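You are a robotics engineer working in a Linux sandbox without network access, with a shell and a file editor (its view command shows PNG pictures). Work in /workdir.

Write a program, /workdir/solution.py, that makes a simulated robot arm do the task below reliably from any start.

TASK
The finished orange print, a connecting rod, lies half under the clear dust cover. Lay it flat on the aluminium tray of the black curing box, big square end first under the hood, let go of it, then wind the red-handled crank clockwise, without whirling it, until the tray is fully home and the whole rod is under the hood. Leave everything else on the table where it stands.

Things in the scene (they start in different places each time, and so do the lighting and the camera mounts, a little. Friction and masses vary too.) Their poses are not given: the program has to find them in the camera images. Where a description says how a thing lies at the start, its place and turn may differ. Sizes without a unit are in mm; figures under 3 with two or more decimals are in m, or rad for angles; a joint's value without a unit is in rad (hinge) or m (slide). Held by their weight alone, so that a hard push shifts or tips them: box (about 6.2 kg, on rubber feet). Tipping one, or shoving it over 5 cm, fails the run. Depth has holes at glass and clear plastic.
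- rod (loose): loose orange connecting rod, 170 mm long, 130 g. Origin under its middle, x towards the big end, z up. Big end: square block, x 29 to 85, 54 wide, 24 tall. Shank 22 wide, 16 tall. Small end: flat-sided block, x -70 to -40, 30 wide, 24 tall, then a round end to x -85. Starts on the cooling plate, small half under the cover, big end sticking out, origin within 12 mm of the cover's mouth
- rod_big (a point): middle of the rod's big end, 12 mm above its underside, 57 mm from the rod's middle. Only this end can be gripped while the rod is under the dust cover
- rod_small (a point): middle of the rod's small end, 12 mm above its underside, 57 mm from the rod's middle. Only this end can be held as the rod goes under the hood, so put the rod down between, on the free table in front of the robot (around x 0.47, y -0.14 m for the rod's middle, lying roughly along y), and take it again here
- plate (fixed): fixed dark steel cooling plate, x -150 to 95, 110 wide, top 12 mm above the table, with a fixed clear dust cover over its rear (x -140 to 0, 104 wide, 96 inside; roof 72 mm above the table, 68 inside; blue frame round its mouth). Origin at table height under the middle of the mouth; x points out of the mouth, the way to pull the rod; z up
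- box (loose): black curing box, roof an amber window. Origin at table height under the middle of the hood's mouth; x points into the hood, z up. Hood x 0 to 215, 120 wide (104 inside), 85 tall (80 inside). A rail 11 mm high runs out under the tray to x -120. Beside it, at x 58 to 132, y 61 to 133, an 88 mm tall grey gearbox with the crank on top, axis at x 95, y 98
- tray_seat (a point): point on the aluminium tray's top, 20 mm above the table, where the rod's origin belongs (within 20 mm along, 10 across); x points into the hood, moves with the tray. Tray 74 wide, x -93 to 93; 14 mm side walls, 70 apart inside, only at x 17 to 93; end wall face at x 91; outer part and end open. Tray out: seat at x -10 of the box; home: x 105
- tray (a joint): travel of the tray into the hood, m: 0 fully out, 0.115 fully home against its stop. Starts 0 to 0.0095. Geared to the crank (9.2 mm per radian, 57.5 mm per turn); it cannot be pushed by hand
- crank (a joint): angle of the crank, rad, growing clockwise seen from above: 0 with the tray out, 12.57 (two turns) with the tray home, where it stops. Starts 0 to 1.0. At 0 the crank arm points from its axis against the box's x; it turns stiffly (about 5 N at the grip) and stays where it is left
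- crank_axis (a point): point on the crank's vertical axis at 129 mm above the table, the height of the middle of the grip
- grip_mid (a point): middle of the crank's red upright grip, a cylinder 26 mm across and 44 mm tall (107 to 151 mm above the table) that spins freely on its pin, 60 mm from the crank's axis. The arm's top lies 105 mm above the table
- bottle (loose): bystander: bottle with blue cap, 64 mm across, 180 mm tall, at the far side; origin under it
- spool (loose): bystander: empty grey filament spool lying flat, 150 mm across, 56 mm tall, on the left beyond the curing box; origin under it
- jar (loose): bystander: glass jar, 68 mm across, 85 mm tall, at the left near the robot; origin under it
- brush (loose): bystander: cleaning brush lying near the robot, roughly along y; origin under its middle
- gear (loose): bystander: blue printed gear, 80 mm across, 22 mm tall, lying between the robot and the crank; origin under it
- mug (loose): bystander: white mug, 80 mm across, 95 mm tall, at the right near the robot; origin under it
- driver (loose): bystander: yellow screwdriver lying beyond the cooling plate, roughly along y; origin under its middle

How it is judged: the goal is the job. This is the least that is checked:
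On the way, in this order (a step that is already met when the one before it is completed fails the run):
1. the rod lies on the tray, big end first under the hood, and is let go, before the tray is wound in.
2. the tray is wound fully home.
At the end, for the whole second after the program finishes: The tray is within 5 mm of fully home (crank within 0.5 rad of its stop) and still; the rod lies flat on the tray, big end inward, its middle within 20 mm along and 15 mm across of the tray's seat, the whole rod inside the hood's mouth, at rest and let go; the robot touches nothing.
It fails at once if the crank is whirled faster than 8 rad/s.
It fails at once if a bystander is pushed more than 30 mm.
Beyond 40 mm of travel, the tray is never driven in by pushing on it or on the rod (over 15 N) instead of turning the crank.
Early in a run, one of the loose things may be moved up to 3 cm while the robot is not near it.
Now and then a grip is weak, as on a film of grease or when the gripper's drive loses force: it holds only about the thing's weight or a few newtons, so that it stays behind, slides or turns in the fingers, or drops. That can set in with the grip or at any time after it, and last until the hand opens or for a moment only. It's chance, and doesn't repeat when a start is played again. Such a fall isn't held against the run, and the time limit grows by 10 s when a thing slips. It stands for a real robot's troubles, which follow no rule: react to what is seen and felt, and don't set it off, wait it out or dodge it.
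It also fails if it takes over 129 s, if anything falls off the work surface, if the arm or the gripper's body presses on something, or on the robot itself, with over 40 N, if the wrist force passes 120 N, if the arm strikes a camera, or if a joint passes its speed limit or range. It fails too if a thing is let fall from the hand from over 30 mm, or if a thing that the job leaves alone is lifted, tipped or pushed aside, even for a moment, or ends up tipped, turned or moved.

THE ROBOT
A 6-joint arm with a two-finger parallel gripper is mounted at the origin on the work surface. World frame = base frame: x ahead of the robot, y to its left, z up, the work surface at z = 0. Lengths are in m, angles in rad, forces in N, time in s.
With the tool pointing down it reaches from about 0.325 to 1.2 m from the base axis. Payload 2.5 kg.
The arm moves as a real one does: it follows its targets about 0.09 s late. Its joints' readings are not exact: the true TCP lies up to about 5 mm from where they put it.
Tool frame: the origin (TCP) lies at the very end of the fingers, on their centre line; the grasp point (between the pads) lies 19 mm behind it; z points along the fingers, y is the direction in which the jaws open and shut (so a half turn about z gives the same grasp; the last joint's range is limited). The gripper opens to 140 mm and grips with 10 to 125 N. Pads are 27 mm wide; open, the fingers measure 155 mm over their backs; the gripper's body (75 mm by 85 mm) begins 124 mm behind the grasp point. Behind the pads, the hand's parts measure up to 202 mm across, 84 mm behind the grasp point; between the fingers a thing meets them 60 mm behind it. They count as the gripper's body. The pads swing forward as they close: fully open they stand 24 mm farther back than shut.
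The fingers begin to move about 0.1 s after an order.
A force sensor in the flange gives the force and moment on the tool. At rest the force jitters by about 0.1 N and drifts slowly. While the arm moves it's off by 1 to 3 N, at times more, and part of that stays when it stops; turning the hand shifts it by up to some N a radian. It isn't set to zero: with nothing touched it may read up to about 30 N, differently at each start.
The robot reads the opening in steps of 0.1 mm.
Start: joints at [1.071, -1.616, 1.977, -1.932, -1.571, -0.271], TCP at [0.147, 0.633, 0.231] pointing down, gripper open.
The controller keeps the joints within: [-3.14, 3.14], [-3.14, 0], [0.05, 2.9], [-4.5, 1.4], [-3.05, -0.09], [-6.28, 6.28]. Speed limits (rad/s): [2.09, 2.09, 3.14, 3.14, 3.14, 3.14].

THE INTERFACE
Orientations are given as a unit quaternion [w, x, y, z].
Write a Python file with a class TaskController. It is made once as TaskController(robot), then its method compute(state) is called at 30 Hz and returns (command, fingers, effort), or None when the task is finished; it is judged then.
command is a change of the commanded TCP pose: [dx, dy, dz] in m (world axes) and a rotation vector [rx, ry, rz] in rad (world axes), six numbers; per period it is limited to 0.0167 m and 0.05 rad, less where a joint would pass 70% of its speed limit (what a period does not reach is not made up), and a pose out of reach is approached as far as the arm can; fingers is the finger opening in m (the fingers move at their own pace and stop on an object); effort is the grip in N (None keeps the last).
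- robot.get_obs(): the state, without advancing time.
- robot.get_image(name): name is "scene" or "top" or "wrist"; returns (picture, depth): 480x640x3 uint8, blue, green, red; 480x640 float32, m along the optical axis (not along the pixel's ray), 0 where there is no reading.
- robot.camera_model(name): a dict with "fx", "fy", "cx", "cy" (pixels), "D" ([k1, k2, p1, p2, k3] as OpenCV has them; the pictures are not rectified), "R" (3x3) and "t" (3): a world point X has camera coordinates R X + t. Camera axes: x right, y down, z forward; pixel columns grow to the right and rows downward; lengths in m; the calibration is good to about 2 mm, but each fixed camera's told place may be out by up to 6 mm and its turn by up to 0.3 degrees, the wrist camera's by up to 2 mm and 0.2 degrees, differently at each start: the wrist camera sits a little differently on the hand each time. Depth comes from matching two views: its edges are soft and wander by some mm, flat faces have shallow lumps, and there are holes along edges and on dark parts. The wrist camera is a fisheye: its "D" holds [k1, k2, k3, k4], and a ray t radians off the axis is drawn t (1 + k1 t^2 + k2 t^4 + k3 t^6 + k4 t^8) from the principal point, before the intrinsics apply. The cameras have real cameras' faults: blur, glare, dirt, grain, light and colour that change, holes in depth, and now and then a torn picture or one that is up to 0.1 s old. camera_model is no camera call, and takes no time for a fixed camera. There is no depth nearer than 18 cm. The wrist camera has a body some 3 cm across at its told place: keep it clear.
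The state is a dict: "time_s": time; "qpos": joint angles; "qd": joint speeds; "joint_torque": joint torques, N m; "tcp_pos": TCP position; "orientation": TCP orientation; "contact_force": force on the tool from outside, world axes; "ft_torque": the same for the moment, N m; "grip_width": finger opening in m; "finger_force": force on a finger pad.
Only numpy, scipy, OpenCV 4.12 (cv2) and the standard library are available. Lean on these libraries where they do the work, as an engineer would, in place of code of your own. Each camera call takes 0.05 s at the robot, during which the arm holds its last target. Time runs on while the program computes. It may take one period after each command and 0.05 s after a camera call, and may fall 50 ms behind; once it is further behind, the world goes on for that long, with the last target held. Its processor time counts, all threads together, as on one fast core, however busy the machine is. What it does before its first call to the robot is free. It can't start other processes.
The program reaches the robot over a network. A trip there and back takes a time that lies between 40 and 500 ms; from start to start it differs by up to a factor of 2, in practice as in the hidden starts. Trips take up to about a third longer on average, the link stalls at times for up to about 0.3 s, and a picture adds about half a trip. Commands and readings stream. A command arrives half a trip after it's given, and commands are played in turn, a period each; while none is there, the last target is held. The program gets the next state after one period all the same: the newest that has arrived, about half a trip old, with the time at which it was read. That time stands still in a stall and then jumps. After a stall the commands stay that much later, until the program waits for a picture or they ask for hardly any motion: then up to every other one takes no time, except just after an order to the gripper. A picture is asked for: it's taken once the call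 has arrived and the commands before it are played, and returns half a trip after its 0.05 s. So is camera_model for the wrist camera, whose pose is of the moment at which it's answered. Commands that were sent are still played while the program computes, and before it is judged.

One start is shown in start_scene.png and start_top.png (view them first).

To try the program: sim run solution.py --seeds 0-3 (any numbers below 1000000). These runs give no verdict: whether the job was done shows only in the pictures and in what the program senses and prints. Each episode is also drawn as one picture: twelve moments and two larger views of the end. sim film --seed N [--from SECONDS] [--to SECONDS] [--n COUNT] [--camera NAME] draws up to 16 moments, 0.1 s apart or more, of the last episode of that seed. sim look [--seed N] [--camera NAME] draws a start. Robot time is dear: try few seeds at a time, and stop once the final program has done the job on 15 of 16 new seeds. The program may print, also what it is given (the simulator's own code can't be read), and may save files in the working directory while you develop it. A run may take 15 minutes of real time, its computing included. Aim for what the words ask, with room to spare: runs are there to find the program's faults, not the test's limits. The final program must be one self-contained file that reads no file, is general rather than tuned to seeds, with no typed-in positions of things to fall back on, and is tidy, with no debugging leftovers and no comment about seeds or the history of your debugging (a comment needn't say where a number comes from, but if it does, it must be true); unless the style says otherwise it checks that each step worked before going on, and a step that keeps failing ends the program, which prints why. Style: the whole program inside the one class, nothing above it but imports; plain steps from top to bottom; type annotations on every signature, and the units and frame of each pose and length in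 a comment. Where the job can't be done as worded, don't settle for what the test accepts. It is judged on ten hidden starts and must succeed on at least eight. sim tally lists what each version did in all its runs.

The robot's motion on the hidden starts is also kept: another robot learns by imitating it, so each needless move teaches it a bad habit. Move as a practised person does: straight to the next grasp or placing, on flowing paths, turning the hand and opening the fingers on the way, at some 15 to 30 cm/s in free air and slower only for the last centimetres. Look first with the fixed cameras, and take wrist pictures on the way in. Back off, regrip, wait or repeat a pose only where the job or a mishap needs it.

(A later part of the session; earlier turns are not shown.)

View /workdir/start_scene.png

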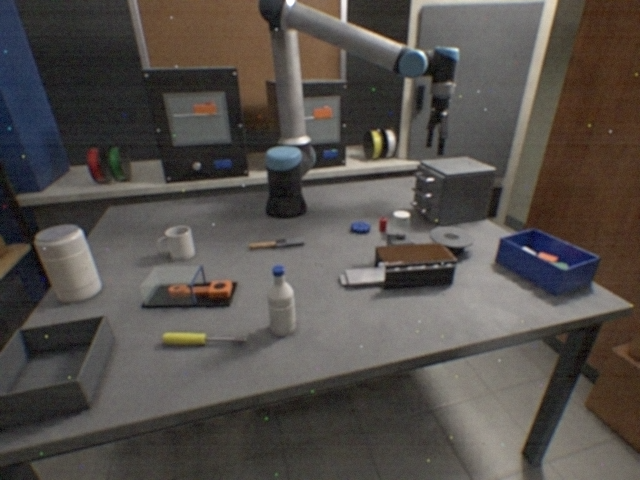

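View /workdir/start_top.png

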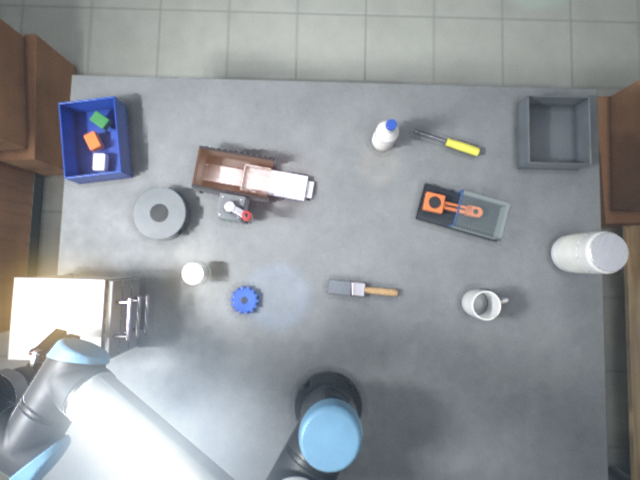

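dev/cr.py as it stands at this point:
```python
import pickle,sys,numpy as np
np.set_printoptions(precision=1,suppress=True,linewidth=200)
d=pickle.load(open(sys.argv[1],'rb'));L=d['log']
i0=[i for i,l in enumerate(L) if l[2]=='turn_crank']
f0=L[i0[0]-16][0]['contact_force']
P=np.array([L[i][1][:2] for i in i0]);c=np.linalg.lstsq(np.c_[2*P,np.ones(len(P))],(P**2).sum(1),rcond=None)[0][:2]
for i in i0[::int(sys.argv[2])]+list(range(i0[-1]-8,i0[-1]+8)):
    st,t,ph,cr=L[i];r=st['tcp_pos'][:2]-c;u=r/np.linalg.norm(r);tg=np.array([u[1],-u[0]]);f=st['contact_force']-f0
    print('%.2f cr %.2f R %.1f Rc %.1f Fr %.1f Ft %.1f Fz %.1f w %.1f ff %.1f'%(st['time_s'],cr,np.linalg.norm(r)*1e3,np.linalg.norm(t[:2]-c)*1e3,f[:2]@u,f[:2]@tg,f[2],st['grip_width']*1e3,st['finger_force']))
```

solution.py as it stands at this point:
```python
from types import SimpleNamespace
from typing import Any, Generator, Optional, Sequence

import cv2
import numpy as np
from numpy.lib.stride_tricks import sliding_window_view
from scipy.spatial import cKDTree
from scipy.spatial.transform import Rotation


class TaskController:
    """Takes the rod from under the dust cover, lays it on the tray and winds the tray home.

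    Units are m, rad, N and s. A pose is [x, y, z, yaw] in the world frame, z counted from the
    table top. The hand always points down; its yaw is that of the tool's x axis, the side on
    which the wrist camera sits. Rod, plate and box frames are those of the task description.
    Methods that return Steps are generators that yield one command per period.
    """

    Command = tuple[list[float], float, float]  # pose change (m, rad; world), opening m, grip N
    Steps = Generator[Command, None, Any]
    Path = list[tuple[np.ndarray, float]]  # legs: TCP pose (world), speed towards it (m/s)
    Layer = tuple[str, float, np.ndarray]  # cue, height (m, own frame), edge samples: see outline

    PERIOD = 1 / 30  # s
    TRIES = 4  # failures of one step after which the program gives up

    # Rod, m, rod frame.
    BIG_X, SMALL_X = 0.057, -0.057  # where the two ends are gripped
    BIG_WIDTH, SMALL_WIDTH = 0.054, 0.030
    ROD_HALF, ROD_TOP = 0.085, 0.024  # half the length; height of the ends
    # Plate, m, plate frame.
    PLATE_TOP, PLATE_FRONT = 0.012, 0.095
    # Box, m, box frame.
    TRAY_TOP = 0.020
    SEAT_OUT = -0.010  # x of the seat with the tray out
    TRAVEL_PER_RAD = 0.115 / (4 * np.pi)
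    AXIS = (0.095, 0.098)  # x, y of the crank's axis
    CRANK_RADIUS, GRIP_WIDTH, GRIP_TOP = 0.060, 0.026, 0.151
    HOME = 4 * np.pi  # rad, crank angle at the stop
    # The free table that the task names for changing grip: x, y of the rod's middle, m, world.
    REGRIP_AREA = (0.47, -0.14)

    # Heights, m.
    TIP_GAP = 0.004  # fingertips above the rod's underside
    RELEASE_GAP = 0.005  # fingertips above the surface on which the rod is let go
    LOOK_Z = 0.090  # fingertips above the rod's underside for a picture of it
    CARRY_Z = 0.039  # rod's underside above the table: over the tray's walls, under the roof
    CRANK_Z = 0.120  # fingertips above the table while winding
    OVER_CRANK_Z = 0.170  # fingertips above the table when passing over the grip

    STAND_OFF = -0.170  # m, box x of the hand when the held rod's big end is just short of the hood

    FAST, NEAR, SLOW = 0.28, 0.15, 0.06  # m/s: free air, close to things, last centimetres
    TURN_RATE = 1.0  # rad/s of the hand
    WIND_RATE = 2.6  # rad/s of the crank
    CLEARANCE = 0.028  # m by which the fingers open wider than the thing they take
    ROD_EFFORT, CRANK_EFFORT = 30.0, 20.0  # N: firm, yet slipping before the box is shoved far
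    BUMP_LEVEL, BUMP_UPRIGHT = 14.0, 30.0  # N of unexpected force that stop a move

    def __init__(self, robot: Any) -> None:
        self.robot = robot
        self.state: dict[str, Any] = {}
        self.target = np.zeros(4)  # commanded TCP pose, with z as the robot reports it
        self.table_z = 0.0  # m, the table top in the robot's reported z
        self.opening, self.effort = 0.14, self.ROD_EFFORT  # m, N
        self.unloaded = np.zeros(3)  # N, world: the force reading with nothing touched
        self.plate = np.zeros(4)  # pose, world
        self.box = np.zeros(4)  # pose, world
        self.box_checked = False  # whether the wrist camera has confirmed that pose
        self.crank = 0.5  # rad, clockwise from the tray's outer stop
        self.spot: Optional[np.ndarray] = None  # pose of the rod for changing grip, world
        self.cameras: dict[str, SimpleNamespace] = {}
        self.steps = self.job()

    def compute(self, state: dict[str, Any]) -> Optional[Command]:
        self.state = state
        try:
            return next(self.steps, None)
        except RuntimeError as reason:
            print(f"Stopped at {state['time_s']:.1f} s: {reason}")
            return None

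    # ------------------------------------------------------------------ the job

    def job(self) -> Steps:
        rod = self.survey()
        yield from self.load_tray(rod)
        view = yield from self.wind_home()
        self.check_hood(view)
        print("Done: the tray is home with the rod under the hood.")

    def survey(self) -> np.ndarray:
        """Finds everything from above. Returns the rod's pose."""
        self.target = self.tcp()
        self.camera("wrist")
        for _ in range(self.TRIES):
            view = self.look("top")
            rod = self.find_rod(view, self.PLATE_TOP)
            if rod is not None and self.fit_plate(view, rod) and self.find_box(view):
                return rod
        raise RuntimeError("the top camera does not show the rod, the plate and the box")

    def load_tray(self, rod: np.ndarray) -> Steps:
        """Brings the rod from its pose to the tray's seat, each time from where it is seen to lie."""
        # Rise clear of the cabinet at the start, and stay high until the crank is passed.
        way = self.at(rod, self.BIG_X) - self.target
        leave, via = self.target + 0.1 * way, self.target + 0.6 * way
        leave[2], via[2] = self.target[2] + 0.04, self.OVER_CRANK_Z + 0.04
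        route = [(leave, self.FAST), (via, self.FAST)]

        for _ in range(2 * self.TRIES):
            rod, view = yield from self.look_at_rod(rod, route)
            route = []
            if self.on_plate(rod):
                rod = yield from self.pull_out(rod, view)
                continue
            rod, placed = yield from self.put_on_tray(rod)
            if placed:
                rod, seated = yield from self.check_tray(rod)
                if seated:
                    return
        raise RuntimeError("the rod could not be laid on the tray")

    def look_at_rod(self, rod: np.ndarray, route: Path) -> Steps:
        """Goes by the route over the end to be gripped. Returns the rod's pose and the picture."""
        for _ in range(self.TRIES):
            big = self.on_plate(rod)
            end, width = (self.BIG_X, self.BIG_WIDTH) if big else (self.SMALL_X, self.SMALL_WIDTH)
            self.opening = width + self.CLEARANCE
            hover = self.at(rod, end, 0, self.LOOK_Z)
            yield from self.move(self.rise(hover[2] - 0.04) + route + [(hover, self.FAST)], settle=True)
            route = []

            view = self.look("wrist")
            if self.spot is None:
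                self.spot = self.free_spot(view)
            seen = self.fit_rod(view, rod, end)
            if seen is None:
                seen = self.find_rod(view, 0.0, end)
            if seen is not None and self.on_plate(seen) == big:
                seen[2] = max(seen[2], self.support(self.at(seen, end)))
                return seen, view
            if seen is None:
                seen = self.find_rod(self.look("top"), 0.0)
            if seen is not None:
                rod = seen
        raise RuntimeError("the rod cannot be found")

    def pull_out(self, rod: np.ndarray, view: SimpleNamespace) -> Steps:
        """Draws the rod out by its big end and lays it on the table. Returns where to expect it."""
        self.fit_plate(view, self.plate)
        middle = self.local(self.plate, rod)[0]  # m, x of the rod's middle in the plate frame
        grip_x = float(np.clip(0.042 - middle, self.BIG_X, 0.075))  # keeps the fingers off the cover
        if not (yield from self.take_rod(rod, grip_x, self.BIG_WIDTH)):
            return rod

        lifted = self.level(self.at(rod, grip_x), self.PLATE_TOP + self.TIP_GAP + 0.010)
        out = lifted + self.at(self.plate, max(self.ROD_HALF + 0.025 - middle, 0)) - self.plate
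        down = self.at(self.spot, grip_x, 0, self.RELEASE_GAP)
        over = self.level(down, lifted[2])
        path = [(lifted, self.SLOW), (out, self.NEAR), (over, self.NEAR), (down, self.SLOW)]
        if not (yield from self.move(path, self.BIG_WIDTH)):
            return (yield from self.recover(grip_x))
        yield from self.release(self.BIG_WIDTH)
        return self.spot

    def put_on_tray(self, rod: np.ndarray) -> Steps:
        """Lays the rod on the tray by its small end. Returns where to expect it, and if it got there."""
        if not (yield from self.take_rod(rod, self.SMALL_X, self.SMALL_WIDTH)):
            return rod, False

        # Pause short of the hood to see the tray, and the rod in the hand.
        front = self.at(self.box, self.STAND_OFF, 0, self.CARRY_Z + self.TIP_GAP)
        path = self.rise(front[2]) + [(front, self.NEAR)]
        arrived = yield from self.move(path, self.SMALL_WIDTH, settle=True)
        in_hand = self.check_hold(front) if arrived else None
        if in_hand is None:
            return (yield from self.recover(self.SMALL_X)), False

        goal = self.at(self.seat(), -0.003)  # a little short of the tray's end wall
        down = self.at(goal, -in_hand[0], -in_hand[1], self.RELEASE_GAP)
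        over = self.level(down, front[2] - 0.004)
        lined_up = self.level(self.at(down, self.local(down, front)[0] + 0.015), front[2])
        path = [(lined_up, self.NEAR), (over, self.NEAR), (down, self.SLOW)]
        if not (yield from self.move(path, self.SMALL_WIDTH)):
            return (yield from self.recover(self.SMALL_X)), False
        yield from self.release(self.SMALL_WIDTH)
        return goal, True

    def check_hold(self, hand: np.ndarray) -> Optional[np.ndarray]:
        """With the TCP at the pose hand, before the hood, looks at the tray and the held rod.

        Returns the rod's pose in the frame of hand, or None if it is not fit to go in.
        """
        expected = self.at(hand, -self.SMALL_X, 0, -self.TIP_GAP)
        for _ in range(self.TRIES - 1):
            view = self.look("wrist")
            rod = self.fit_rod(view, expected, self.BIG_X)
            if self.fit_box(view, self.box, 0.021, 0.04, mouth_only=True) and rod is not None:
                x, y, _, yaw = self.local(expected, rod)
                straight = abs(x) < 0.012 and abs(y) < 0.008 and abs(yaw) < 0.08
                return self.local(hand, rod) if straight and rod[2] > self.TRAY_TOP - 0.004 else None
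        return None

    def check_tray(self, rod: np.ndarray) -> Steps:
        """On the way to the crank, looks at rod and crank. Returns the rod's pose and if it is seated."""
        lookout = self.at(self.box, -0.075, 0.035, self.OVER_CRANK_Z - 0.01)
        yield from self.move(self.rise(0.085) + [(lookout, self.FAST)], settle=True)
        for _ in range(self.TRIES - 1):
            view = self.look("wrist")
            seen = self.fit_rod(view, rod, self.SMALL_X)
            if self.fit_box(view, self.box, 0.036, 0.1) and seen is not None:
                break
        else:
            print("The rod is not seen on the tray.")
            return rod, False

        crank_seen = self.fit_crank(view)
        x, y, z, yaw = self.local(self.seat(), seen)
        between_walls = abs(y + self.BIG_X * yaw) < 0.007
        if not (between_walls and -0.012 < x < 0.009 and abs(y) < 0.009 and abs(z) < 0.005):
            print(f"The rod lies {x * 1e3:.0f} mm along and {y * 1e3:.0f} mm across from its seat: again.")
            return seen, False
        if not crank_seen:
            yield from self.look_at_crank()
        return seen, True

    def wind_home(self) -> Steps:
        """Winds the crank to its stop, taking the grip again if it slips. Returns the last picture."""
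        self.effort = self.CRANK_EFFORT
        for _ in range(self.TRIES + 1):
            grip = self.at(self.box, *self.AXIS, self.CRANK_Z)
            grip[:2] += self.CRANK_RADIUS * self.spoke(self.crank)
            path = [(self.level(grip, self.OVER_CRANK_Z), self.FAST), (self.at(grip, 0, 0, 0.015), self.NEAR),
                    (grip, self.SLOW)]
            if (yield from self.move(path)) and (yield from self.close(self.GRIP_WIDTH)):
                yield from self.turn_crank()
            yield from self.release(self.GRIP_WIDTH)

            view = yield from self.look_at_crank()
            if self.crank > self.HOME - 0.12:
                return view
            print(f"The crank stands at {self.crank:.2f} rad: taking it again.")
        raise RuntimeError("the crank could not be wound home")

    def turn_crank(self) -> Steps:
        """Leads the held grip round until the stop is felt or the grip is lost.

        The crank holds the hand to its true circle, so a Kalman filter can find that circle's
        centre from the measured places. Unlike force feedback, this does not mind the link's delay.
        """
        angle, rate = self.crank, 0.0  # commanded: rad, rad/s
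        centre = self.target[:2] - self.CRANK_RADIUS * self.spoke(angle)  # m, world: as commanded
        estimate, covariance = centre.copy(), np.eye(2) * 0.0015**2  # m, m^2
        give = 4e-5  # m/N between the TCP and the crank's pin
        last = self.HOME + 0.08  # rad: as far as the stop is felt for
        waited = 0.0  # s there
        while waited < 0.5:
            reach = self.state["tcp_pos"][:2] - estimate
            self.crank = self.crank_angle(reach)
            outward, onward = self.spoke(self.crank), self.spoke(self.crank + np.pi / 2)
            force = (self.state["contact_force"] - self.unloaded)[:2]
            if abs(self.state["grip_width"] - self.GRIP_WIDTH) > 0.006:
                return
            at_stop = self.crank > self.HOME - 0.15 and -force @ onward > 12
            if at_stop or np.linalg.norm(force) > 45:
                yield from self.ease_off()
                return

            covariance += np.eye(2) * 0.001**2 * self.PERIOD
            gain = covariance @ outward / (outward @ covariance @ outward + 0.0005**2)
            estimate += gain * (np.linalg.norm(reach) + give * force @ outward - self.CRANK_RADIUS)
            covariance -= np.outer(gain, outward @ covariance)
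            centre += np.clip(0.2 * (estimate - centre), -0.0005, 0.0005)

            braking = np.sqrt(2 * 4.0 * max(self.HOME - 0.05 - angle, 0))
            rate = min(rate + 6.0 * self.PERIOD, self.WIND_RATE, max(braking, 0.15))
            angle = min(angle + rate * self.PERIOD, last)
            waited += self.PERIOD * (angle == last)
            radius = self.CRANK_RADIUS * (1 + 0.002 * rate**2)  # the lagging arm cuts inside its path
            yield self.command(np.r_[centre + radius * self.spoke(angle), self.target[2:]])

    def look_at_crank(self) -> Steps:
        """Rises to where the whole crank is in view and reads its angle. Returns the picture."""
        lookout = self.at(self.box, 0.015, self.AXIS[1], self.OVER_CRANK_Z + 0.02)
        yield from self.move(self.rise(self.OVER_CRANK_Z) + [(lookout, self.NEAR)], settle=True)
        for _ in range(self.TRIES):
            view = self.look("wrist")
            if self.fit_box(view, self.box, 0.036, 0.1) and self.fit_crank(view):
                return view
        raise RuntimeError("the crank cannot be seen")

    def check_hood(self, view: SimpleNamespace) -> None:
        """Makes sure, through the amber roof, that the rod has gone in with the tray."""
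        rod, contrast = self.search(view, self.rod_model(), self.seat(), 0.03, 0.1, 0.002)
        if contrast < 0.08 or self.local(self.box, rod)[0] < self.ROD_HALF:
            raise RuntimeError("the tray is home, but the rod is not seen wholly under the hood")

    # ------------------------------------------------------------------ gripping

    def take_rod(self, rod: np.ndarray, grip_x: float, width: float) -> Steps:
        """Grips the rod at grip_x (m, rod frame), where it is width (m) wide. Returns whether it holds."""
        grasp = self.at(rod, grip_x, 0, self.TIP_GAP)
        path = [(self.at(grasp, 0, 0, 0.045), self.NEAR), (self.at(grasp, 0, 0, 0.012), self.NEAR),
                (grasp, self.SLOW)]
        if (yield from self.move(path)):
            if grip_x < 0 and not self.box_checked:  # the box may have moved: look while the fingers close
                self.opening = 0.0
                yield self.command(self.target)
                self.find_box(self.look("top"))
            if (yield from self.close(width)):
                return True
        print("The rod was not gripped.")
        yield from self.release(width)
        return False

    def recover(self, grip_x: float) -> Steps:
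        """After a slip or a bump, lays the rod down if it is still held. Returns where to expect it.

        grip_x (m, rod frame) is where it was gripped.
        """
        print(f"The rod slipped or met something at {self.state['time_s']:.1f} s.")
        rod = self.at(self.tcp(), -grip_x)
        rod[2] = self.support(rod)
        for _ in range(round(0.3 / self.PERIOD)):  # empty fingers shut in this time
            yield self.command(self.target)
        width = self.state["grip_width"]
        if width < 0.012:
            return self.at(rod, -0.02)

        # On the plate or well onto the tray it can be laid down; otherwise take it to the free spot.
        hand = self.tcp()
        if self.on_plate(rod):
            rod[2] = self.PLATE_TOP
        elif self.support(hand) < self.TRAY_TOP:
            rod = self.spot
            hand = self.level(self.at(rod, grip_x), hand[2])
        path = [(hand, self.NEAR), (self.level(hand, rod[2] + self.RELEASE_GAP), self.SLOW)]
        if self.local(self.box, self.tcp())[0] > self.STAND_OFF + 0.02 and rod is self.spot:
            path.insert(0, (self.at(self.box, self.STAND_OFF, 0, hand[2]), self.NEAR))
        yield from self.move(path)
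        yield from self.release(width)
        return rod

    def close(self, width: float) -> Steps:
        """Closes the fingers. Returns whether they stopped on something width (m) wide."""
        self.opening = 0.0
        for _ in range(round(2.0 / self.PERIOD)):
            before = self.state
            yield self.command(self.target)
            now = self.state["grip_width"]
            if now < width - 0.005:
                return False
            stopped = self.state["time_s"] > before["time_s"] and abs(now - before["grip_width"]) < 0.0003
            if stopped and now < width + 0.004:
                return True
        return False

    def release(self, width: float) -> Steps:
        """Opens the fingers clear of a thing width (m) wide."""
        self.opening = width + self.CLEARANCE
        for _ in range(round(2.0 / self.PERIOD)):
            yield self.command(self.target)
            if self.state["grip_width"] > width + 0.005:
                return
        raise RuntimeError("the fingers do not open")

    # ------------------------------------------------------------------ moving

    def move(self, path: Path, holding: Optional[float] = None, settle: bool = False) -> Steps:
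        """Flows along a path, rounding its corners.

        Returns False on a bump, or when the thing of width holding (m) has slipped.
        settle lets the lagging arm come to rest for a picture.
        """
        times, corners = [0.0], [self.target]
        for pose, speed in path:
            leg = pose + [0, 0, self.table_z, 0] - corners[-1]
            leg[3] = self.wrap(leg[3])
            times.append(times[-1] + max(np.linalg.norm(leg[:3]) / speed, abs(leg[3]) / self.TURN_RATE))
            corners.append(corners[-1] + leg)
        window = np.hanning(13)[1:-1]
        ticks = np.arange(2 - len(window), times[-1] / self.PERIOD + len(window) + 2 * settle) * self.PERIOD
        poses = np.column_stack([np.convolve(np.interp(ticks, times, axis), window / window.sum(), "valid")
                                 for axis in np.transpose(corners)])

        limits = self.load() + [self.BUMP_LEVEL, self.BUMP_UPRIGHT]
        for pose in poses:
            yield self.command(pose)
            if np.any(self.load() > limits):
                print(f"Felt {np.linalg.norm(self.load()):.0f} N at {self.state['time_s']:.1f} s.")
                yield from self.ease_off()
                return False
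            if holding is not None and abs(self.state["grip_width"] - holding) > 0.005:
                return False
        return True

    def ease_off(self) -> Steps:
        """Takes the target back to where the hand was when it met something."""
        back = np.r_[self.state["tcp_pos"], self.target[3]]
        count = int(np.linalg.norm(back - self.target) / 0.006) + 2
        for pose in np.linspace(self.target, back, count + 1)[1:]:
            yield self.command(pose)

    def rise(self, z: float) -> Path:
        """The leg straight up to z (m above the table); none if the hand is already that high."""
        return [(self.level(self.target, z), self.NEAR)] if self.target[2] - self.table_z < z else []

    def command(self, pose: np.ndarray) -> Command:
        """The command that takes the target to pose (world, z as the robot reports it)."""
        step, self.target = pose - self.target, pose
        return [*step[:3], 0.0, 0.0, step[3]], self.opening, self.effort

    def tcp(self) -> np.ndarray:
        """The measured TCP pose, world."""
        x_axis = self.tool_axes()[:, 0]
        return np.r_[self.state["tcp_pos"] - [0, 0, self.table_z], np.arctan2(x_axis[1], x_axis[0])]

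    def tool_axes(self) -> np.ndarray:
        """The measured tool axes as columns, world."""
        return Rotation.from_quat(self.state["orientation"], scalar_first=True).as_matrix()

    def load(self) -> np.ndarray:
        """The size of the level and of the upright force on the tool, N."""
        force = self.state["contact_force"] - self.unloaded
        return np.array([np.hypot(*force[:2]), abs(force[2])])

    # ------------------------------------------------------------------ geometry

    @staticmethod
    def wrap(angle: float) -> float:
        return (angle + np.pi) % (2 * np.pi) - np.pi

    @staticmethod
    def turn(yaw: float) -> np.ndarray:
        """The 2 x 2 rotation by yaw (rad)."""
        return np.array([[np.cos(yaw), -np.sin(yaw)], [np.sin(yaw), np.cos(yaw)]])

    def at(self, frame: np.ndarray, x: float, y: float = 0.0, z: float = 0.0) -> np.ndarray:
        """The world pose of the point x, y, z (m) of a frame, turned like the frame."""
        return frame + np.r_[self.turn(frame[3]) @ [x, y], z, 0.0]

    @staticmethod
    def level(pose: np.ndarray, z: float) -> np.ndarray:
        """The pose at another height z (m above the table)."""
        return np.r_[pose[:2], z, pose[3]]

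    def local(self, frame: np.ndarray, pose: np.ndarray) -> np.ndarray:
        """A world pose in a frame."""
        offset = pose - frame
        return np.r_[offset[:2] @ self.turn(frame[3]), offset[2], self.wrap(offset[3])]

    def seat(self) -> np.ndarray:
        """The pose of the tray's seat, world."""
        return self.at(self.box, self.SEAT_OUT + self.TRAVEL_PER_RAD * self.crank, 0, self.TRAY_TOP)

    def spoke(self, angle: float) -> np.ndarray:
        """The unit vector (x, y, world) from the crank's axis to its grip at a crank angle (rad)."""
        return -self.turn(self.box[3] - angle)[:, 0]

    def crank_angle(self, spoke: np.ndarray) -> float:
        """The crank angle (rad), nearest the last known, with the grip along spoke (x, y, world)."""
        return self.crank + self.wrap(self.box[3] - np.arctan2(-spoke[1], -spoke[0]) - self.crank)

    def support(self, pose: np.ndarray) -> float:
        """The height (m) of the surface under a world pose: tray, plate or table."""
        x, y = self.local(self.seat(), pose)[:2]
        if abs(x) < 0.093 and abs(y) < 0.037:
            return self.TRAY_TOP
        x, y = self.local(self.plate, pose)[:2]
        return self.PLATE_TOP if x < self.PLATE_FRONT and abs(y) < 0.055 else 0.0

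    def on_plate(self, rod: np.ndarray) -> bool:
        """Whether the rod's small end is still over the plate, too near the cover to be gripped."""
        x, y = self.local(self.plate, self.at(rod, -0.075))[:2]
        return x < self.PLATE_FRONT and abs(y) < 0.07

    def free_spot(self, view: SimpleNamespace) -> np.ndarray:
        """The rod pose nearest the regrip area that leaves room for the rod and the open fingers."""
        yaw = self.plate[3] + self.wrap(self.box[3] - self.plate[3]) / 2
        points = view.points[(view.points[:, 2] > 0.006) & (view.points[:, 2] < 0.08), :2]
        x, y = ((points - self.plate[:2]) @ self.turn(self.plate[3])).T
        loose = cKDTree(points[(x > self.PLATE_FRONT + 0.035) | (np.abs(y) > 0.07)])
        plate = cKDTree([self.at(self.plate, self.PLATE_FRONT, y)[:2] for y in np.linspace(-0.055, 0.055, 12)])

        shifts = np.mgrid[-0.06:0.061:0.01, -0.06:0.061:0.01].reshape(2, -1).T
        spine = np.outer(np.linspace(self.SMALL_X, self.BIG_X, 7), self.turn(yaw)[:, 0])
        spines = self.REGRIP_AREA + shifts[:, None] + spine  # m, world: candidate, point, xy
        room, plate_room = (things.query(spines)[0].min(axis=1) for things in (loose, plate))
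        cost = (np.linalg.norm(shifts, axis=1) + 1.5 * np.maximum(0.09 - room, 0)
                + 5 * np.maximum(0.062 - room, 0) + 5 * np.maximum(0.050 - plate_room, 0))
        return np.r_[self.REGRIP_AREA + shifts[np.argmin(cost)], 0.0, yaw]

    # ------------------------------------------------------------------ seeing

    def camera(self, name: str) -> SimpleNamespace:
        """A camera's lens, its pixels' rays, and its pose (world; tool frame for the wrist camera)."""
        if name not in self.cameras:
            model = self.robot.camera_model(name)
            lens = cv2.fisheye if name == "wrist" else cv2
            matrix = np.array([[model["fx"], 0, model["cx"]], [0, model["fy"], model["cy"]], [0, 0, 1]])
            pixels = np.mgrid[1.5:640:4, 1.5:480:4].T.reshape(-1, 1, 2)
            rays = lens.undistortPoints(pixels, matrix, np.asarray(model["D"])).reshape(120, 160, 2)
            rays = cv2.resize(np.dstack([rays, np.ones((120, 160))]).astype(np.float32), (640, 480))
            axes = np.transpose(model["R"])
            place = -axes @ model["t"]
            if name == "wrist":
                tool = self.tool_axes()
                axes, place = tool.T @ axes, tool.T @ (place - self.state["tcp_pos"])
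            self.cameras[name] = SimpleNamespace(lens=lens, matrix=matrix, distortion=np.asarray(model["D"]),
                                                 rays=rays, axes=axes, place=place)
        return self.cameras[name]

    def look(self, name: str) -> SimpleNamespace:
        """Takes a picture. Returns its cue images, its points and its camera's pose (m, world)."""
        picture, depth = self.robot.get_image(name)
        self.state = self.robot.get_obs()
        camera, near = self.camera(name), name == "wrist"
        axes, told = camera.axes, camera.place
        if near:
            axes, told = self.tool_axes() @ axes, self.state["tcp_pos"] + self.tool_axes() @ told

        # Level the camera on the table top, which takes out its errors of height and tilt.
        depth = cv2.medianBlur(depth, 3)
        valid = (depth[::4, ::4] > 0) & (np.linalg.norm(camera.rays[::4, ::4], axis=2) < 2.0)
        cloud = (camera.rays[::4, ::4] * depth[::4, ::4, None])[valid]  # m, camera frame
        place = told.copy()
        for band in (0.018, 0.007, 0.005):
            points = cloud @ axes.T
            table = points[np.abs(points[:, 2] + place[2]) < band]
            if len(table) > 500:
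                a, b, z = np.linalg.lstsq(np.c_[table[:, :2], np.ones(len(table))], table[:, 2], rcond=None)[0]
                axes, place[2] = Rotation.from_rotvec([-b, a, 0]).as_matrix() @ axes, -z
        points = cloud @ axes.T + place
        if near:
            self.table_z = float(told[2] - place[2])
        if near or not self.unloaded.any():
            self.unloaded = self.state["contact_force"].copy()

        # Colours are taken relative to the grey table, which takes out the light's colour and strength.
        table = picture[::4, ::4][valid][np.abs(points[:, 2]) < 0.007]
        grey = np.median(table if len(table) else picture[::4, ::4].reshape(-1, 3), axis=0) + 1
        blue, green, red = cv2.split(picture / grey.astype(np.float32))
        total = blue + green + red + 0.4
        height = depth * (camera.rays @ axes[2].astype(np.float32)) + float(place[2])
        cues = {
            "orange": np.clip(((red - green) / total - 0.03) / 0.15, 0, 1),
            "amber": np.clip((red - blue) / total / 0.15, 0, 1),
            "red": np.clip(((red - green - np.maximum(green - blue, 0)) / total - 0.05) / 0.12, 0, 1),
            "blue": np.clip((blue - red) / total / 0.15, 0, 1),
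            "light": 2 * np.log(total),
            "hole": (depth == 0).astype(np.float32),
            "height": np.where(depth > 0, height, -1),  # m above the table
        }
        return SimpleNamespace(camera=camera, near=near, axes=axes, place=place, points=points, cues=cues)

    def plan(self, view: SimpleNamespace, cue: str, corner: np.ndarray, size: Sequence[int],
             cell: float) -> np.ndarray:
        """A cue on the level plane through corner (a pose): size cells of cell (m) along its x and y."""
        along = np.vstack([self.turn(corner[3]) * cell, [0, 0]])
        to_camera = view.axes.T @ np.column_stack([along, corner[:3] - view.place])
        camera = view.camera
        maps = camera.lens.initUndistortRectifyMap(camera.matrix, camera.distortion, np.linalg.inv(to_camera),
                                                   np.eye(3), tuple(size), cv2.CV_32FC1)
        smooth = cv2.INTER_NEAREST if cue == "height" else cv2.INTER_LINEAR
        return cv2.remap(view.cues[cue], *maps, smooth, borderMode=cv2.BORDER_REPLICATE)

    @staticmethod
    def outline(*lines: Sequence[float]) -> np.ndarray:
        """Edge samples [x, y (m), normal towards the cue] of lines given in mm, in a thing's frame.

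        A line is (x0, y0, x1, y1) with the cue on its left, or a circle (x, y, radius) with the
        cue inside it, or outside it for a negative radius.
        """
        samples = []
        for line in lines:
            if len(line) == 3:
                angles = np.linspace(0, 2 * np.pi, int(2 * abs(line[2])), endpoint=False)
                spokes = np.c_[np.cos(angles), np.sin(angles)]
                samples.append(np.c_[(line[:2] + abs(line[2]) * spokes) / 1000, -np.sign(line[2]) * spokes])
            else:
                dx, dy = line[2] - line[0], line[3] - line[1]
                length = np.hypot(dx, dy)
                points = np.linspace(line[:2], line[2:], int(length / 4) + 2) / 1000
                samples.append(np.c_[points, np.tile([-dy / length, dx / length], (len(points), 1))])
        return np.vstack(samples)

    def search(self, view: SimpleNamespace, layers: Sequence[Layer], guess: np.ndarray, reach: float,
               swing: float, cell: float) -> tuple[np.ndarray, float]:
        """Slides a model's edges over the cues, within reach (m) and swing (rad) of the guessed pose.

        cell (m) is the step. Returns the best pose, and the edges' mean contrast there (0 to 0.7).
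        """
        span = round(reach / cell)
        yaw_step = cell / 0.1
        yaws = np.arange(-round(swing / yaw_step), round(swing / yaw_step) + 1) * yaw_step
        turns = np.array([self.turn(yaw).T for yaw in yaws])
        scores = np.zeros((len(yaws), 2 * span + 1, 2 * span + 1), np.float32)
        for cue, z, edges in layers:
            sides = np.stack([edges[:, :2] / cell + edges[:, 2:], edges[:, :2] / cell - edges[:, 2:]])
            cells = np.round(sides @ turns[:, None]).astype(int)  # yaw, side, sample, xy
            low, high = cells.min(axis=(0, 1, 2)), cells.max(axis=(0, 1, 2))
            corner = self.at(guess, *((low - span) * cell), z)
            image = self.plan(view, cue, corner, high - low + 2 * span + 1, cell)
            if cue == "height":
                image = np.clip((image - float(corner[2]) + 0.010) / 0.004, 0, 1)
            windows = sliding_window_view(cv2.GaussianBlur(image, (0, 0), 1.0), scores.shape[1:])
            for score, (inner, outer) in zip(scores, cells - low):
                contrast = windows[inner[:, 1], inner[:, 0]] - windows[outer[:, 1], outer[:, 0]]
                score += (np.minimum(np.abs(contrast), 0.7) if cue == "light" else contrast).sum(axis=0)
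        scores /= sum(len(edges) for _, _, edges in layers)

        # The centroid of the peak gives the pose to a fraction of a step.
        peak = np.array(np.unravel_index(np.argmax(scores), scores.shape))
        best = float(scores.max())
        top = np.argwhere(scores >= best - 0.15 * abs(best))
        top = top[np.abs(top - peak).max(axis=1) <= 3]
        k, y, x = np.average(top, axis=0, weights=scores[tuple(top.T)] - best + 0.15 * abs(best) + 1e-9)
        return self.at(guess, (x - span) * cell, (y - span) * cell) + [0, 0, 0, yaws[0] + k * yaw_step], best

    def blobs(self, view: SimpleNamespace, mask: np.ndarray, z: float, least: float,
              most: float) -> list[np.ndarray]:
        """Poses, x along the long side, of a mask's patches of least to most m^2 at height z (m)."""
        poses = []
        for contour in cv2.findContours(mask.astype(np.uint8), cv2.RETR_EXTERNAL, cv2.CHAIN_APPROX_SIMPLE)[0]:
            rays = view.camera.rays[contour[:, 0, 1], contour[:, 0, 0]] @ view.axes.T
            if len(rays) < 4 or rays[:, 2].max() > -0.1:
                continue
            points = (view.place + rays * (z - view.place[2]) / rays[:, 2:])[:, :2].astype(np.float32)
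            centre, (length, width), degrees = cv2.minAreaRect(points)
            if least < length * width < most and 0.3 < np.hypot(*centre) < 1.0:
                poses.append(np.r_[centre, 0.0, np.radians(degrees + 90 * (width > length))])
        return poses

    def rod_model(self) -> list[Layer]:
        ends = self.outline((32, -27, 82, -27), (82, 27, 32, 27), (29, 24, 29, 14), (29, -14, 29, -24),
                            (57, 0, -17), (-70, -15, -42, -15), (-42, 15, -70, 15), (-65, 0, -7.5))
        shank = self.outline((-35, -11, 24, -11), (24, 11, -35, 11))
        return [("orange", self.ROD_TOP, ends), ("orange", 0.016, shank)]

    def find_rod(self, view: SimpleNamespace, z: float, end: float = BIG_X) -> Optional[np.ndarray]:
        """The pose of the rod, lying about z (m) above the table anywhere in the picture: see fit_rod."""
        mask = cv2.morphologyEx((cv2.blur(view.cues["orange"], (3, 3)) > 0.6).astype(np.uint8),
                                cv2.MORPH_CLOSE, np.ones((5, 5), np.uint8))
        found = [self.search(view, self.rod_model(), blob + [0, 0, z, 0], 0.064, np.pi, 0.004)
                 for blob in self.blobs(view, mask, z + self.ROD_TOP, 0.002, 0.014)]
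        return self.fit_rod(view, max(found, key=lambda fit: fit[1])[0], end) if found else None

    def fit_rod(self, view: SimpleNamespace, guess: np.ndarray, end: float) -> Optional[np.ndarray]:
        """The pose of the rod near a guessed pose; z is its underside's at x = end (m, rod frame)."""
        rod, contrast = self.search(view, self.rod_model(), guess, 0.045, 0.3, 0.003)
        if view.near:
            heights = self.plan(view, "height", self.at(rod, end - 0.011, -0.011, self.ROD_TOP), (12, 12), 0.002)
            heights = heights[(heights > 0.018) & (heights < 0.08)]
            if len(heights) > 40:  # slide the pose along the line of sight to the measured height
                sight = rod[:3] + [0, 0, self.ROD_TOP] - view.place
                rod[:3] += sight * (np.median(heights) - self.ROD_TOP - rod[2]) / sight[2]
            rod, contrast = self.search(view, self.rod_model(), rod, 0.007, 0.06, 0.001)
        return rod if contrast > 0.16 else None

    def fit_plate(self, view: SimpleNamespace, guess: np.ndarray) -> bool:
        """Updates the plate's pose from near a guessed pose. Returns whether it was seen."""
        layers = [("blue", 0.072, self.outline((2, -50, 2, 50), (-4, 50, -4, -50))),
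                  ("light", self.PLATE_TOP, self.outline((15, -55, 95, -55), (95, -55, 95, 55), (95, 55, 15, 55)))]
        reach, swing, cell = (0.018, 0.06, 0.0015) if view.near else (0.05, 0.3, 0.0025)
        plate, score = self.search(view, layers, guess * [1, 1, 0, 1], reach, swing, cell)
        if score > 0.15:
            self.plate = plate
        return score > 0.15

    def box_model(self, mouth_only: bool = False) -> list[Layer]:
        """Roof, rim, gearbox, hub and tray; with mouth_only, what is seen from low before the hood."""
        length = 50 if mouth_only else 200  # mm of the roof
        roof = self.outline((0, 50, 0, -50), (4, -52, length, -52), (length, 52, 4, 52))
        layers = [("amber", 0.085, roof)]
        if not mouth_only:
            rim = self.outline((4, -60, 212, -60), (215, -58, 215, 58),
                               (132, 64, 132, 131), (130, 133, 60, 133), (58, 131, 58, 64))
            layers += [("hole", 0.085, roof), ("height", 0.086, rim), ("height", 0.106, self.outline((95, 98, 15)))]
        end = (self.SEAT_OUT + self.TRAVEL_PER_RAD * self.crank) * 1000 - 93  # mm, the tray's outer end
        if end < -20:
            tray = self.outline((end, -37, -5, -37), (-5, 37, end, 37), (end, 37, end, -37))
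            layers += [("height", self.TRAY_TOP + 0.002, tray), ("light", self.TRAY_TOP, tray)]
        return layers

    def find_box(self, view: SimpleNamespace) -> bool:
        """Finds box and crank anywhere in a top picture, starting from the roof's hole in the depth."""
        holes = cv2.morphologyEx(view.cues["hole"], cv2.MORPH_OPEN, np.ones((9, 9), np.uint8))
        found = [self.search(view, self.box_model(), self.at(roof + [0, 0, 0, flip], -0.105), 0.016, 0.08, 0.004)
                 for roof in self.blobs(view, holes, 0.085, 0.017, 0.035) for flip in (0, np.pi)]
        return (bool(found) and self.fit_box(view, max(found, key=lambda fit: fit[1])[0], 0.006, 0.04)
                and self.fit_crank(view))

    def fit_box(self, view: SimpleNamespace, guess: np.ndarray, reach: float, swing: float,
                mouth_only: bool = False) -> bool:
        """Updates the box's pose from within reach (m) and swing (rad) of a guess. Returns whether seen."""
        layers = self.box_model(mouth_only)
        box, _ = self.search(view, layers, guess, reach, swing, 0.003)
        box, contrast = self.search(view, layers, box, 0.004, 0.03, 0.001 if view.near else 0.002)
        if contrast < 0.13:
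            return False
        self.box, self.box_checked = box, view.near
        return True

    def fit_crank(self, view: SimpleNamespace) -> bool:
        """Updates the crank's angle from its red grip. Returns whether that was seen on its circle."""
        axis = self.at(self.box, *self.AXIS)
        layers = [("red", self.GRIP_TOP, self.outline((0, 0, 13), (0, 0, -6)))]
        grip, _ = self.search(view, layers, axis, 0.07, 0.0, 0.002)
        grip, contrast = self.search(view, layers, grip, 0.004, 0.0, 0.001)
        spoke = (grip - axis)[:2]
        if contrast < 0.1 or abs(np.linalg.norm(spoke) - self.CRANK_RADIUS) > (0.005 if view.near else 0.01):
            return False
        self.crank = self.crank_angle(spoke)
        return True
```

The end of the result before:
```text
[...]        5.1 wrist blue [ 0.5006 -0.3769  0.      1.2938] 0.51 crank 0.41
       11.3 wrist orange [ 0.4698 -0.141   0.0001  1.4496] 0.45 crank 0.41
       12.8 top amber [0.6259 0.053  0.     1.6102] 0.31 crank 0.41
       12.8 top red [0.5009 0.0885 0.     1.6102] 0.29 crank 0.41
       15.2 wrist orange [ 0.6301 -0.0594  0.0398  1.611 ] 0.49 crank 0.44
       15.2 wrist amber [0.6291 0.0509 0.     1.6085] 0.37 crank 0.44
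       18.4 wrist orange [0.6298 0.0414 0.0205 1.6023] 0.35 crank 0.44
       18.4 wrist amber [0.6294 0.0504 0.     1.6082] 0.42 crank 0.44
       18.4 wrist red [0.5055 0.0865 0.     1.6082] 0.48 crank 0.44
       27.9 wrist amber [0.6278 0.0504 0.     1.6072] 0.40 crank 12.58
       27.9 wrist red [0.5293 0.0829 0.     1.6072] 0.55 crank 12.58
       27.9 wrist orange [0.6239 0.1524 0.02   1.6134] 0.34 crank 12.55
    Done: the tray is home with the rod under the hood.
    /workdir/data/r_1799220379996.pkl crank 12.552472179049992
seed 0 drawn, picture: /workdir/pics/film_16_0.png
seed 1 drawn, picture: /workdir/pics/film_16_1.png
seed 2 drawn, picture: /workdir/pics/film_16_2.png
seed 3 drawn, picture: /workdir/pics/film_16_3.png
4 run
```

```bash
cd /workdir; python3 - <<'E'
import pickle,cv2,numpy as np,sys
sys.path.insert(0,'dev')
from solution import TaskController as T
d=pickle.load(open('data/r_1799220417770.pkl','rb'))
class R:
    def get_image(s,n): return s.e['im']
    def get_obs(s): return s.e['o']
    def camera_model(s,n): return d['models'][n][0]
r=R();c=T(r);c.state=d['models']['wrist'][1];c.camera('wrist')
r.e=d['shots'][4];v=c.look('wrist')
g=lambda x:cv2.cvtColor((np.clip(x,0,1)*255).astype('u1'),cv2.COLOR_GRAY2BGR)
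cv2.imwrite('pics/a.png',cv2.resize(np.hstack([x[:300,200:480] for x in [cv2.normalize(r.e['im'][0],None,0,255,cv2.NORM_MINMAX),g(v.cues['amber']),g(v.cues['height']*12+.1)]]),None,fx=2,fy=2))
E
python3 dev/cr.py data/r_1799220381497.pkl 6
```

View /workdir/pics/a.png

```text
18.93 cr 0.86 R 60.0 Rc 60.0 Fr 6.6 Ft 1.8 Fz 8.0 w 24.7 ff 22.3
19.13 cr 0.86 R 60.0 Rc 60.3 Fr 6.1 Ft 1.5 Fz 7.5 w 24.7 ff 22.3
19.32 cr 0.90 R 60.1 Rc 60.5 Fr 4.4 Ft -5.6 Fz 3.3 w 24.7 ff 21.9
19.52 cr 1.18 R 60.1 Rc 60.2 Fr 3.6 Ft -6.3 Fz 3.9 w 24.7 ff 21.9
19.73 cr 1.66 R 60.1 Rc 60.4 Fr 4.4 Ft -5.5 Fz 3.9 w 24.7 ff 21.9
19.93 cr 2.18 R 60.2 Rc 60.6 Fr 3.4 Ft -6.0 Fz 2.3 w 24.7 ff 21.8
20.12 cr 2.70 R 60.2 Rc 60.7 Fr 0.8 Ft -5.5 Fz -0.3 w 24.7 ff 21.6
20.33 cr 3.24 R 60.1 Rc 60.6 Fr -0.3 Ft -5.2 Fz -2.4 w 24.7 ff 21.5
20.52 cr 3.74 R 59.9 Rc 60.5 Fr -0.1 Ft -4.8 Fz -3.5 w 24.7 ff 21.3
20.72 cr 4.24 R 59.8 Rc 60.5 Fr 2.2 Ft -5.1 Fz -6.9 w 24.7 ff 21.1
20.93 cr 4.79 R 59.9 Rc 60.6 Fr 2.6 Ft -4.8 Fz -9.8 w 24.7 ff 21.0
21.12 cr 5.31 R 60.2 Rc 60.8 Fr 2.8 Ft -5.8 Fz -8.2 w 24.7 ff 21.1
21.33 cr 5.85 R 60.5 Rc 61.0 Fr 2.1 Ft -5.8 Fz -6.1 w 24.7 ff 21.3
21.52 cr 6.35 R 60.6 Rc 61.0 Fr -0.3 Ft -4.2 Fz -4.4 w 24.7 ff 21.4
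21.73 cr 6.88 R 60.4 Rc 60.8 Fr -1.8 Ft -5.0 Fz -2.1 w 24.7 ff 21.6
21.93 cr 7.38 R 60.3 Rc 60.5 Fr -1.3 Ft -4.7 Fz 0.8 w 24.7 ff 21.7
22.13 cr 7.92 R 60.2 Rc 60.5 Fr 0.7 Ft -5.7 Fz 0.8 w 24.7 ff 21.8
22.33 cr 8.44 R 60.3 Rc 60.6 Fr 1.7 Ft -4.6 Fz 1.6 w 24.7 ff 21.9
22.53 cr 8.96 R 60.2 Rc 60.6 Fr 1.5 Ft -5.7 Fz -0.4 w 24.7 ff 21.7
22.73 cr 9.48 R 60.1 Rc 60.5 Fr 0.3 Ft -5.9 Fz -1.4 w 24.7 ff 21.6
22.93 cr 9.98 R 59.9 Rc 60.5 Fr 1.0 Ft -5.9 Fz -3.4 w 24.7 ff 21.5
23.12 cr 10.48 R 59.8 Rc 60.4 Fr 2.3 Ft -6.0 Fz -6.5 w 24.7 ff 21.2
23.33 cr 11.05 R 59.9 Rc 60.5 Fr 3.5 Ft -5.5 Fz -8.9 w 24.7 ff 21.0
23.53 cr 11.57 R 60.1 Rc 60.3 Fr 2.9 Ft -5.9 Fz -9.3 w 24.7 ff 21.1
23.73 cr 12.03 R 60.3 Rc 60.3 Fr 3.6 Ft -4.5 Fz -6.6 w 24.7 ff 21.2
23.93 cr 12.35 R 60.5 Rc 60.4 Fr 3.3 Ft -4.9 Fz -5.0 w 24.7 ff 21.4
24.13 cr 12.50 R 60.5 Rc 60.5 Fr 1.2 Ft -4.6 Fz -3.5 w 24.7 ff 21.5
24.33 cr 12.54 R 60.5 Rc 60.5 Fr 0.7 Ft -5.0 Fz -3.2 w 24.7 ff 21.5
24.52 cr 12.57 R 60.5 Rc 60.5 Fr 0.3 Ft -4.4 Fz -3.2 w 24.7 ff 21.5
24.36 cr 12.54 R 60.5 Rc 60.5 Fr 0.4 Ft -4.9 Fz -3.4 w 24.7 ff 21.5
24.39 cr 12.55 R 60.5 Rc 60.5 Fr 0.4 Ft -4.8 Fz -3.2 w 24.7 ff 21.5
24.43 cr 12.55 R 60.5 Rc 60.5 Fr 0.6 Ft -5.0 Fz -3.1 w 24.7 ff 21.5
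24.47 cr 12.56 R 60.5 Rc 60.5 Fr 0.5 Ft -4.5 Fz -3.2 w 24.7 ff 21.5
24.50 cr 12.56 R 60.5 Rc 60.5 Fr 0.4 Ft -4.4 Fz -3.4 w 24.7 ff 21.5
24.52 cr 12.57 R 60.5 Rc 60.5 Fr 0.3 Ft -4.4 Fz -3.2 w 24.7 ff 21.5
24.56 cr 12.57 R 60.5 Rc 60.5 Fr -0.2 Ft -4.4 Fz -3.1 w 24.7 ff 21.5
24.59 cr 12.58 R 60.5 Rc 60.5 Fr -0.7 Ft -8.1 Fz -4.9 w 24.7 ff 21.4
24.62 cr 12.58 R 60.5 Rc 60.5 Fr -1.0 Ft -10.9 Fz -7.7 w 24.7 ff 21.3
24.67 cr 12.58 R 60.5 Rc 60.5 Fr -1.5 Ft -13.5 Fz -10.5 w 24.7 ff 21.2
24.69 cr 12.58 R 60.5 Rc 60.5 Fr -1.8 Ft -15.3 Fz -11.8 w 24.7 ff 21.2
24.73 cr 12.58 R 60.5 Rc 60.5 Fr -1.8 Ft -16.8 Fz -13.0 w 24.7 ff 21.2
24.77 cr 12.58 R 60.5 Rc 60.5 Fr -1.8 Ft -17.4 Fz -14.2 w 24.7 ff 21.1
24.79 cr 12.58 R 60.5 Rc 60.5 Fr -1.5 Ft -15.6 Fz -12.6 w 24.7 ff 21.2
24.83 cr 12.58 R 60.5 Rc 60.5 Fr -1.8 Ft -16.9 Fz -12.4 w 24.7 ff 21.3
24.86 cr 12.58 R 60.5 Rc 60.5 Fr -1.8 Ft -17.4 Fz -13.0 w 24.7 ff 21.2
```

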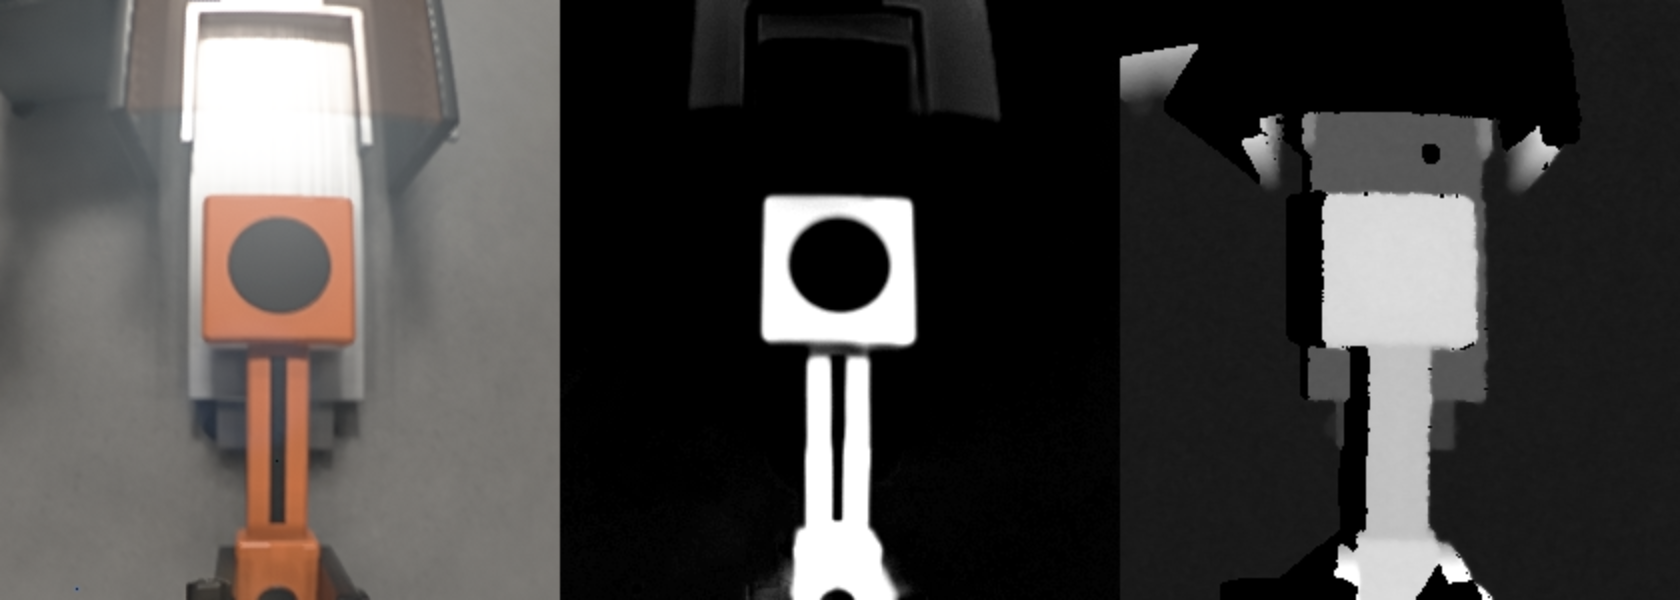

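```bash
cd /workdir; cat > dev/edlib.py <<'E'
s=open('/workdir/solution.py').read()
def sub(a,b,new):
    global s
    i=s.index(a);j=s.index(b,i);s=s[:i]+new+s[j:];save()
def rep(a,b):
    global s
    assert s.count(a)==1,(a,s.count(a));s=s.replace(a,b);save()
def save(): open('/workdir/solution.py','w').write(s)
E
cd dev; python3 - <<'E'
from edlib import *
rep('''            if cue == "height":
                image = np.clip((image - float(corner[2]) + 0.010) / 0.004, 0, 1)''','''            if cue == "height":  # 1 where the surface is about as high as this layer
                image = np.clip((0.010 - np.abs(image - float(corner[2]))) / 0.004, 0, 1)''')
rep('''        layers = [("amber", 0.085, roof)]
        if not mouth_only:
''','''        layers = [("amber", 0.085, roof)]
        if mouth_only:  # the rim is too near for depth, so the roof's hole has only its front edge
            layers += [("hole", 0.085, self.outline((0, 24, 0, -24)))] * 3
        else:
''')
rep('''            if self.fit_box(view, self.box, 0.021, 0.04, mouth_only=True) and''','''            reach = 0.006 if self.box_checked else 0.021
            if self.fit_box(view, self.box, reach, 0.04, mouth_only=True) and''')
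E
cd ..; cat > dev/reg.py <<'E'
import pickle,glob,cv2,numpy as np,sys
sys.path.insert(0,'.')
from solution import TaskController as T
np.set_printoptions(precision=1,suppress=True,linewidth=200)
rng=np.random.default_rng(0)
class R:
    def get_image(s,n): return s.e['im']
    def get_obs(s): return s.e['o']
    def camera_model(s,n): return d['models'][n][0]
class C(T):
    def search(s,*a):
        r=super().search(*a);s.sc=r[1];return r
for f in sys.argv[1:] or sorted(glob.glob('data/r_*')):
    d=pickle.load(open(f,'rb'));r=R();c=C(r);c.state=d['models']['wrist'][1];c.camera('wrist');S=d['shots']
    low=[i for i,s in enumerate(S[:-1]) if s['n']=='wrist' and s['o']['tcp_pos'][2]<.055 and S[i+1]['o']['tcp_pos'][2]>.14]
    if not low: continue
    i=low[0];n=[n for n in S[i+1]['notes'] if n[0][0][0]=='amber']
    c.box=n[0][1];r.e=S[i+1];v=c.look('wrist');c.fit_box(v,c.box,.03,.1);s1=c.sc;c.fit_crank(v);s2=c.sc;ref=c.box.copy()
    r.e=S[i];v=c.look('wrist');E=[];sc=[]
    for k in range(8):
        c.fit_box(v,ref+rng.uniform(-1,1,4)*[.018,.018,0,.015],.036,.04,True);E.append(c.local(ref,c.box)[[0,1,3]]*1e3);sc.append(c.sc)
    print(f[-10:],np.mean(E,0),np.abs(E).max(0),'%.2f | %.2f %.2f'%(min(sc),s1,s2))
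E
python3 dev/reg.py
```

```text
139564.pkl [-1.6  0.6  4.9] [1.6 0.7 6.1] 0.38 | 0.44 0.47
139876.pkl [-2.1  0.2  2. ] [2.2 0.2 2.9] 0.34 | 0.41 0.38
379996.pkl [-1.8  0.2 -1. ] [1.9 0.3 2. ] 0.36 | 0.42 0.48
381497.pkl [-2.2 -0.1 -0.2] [2.2 0.2 0.7] 0.31 | 0.42 0.35
382640.pkl [-1.8  0.4  4.3] [1.9 0.4 5.1] 0.39 | 0.45 0.45
417770.pkl [-1.9 -0.2  1.7] [1.9 0.3 2.5] 0.29 | 0.38 0.50
```

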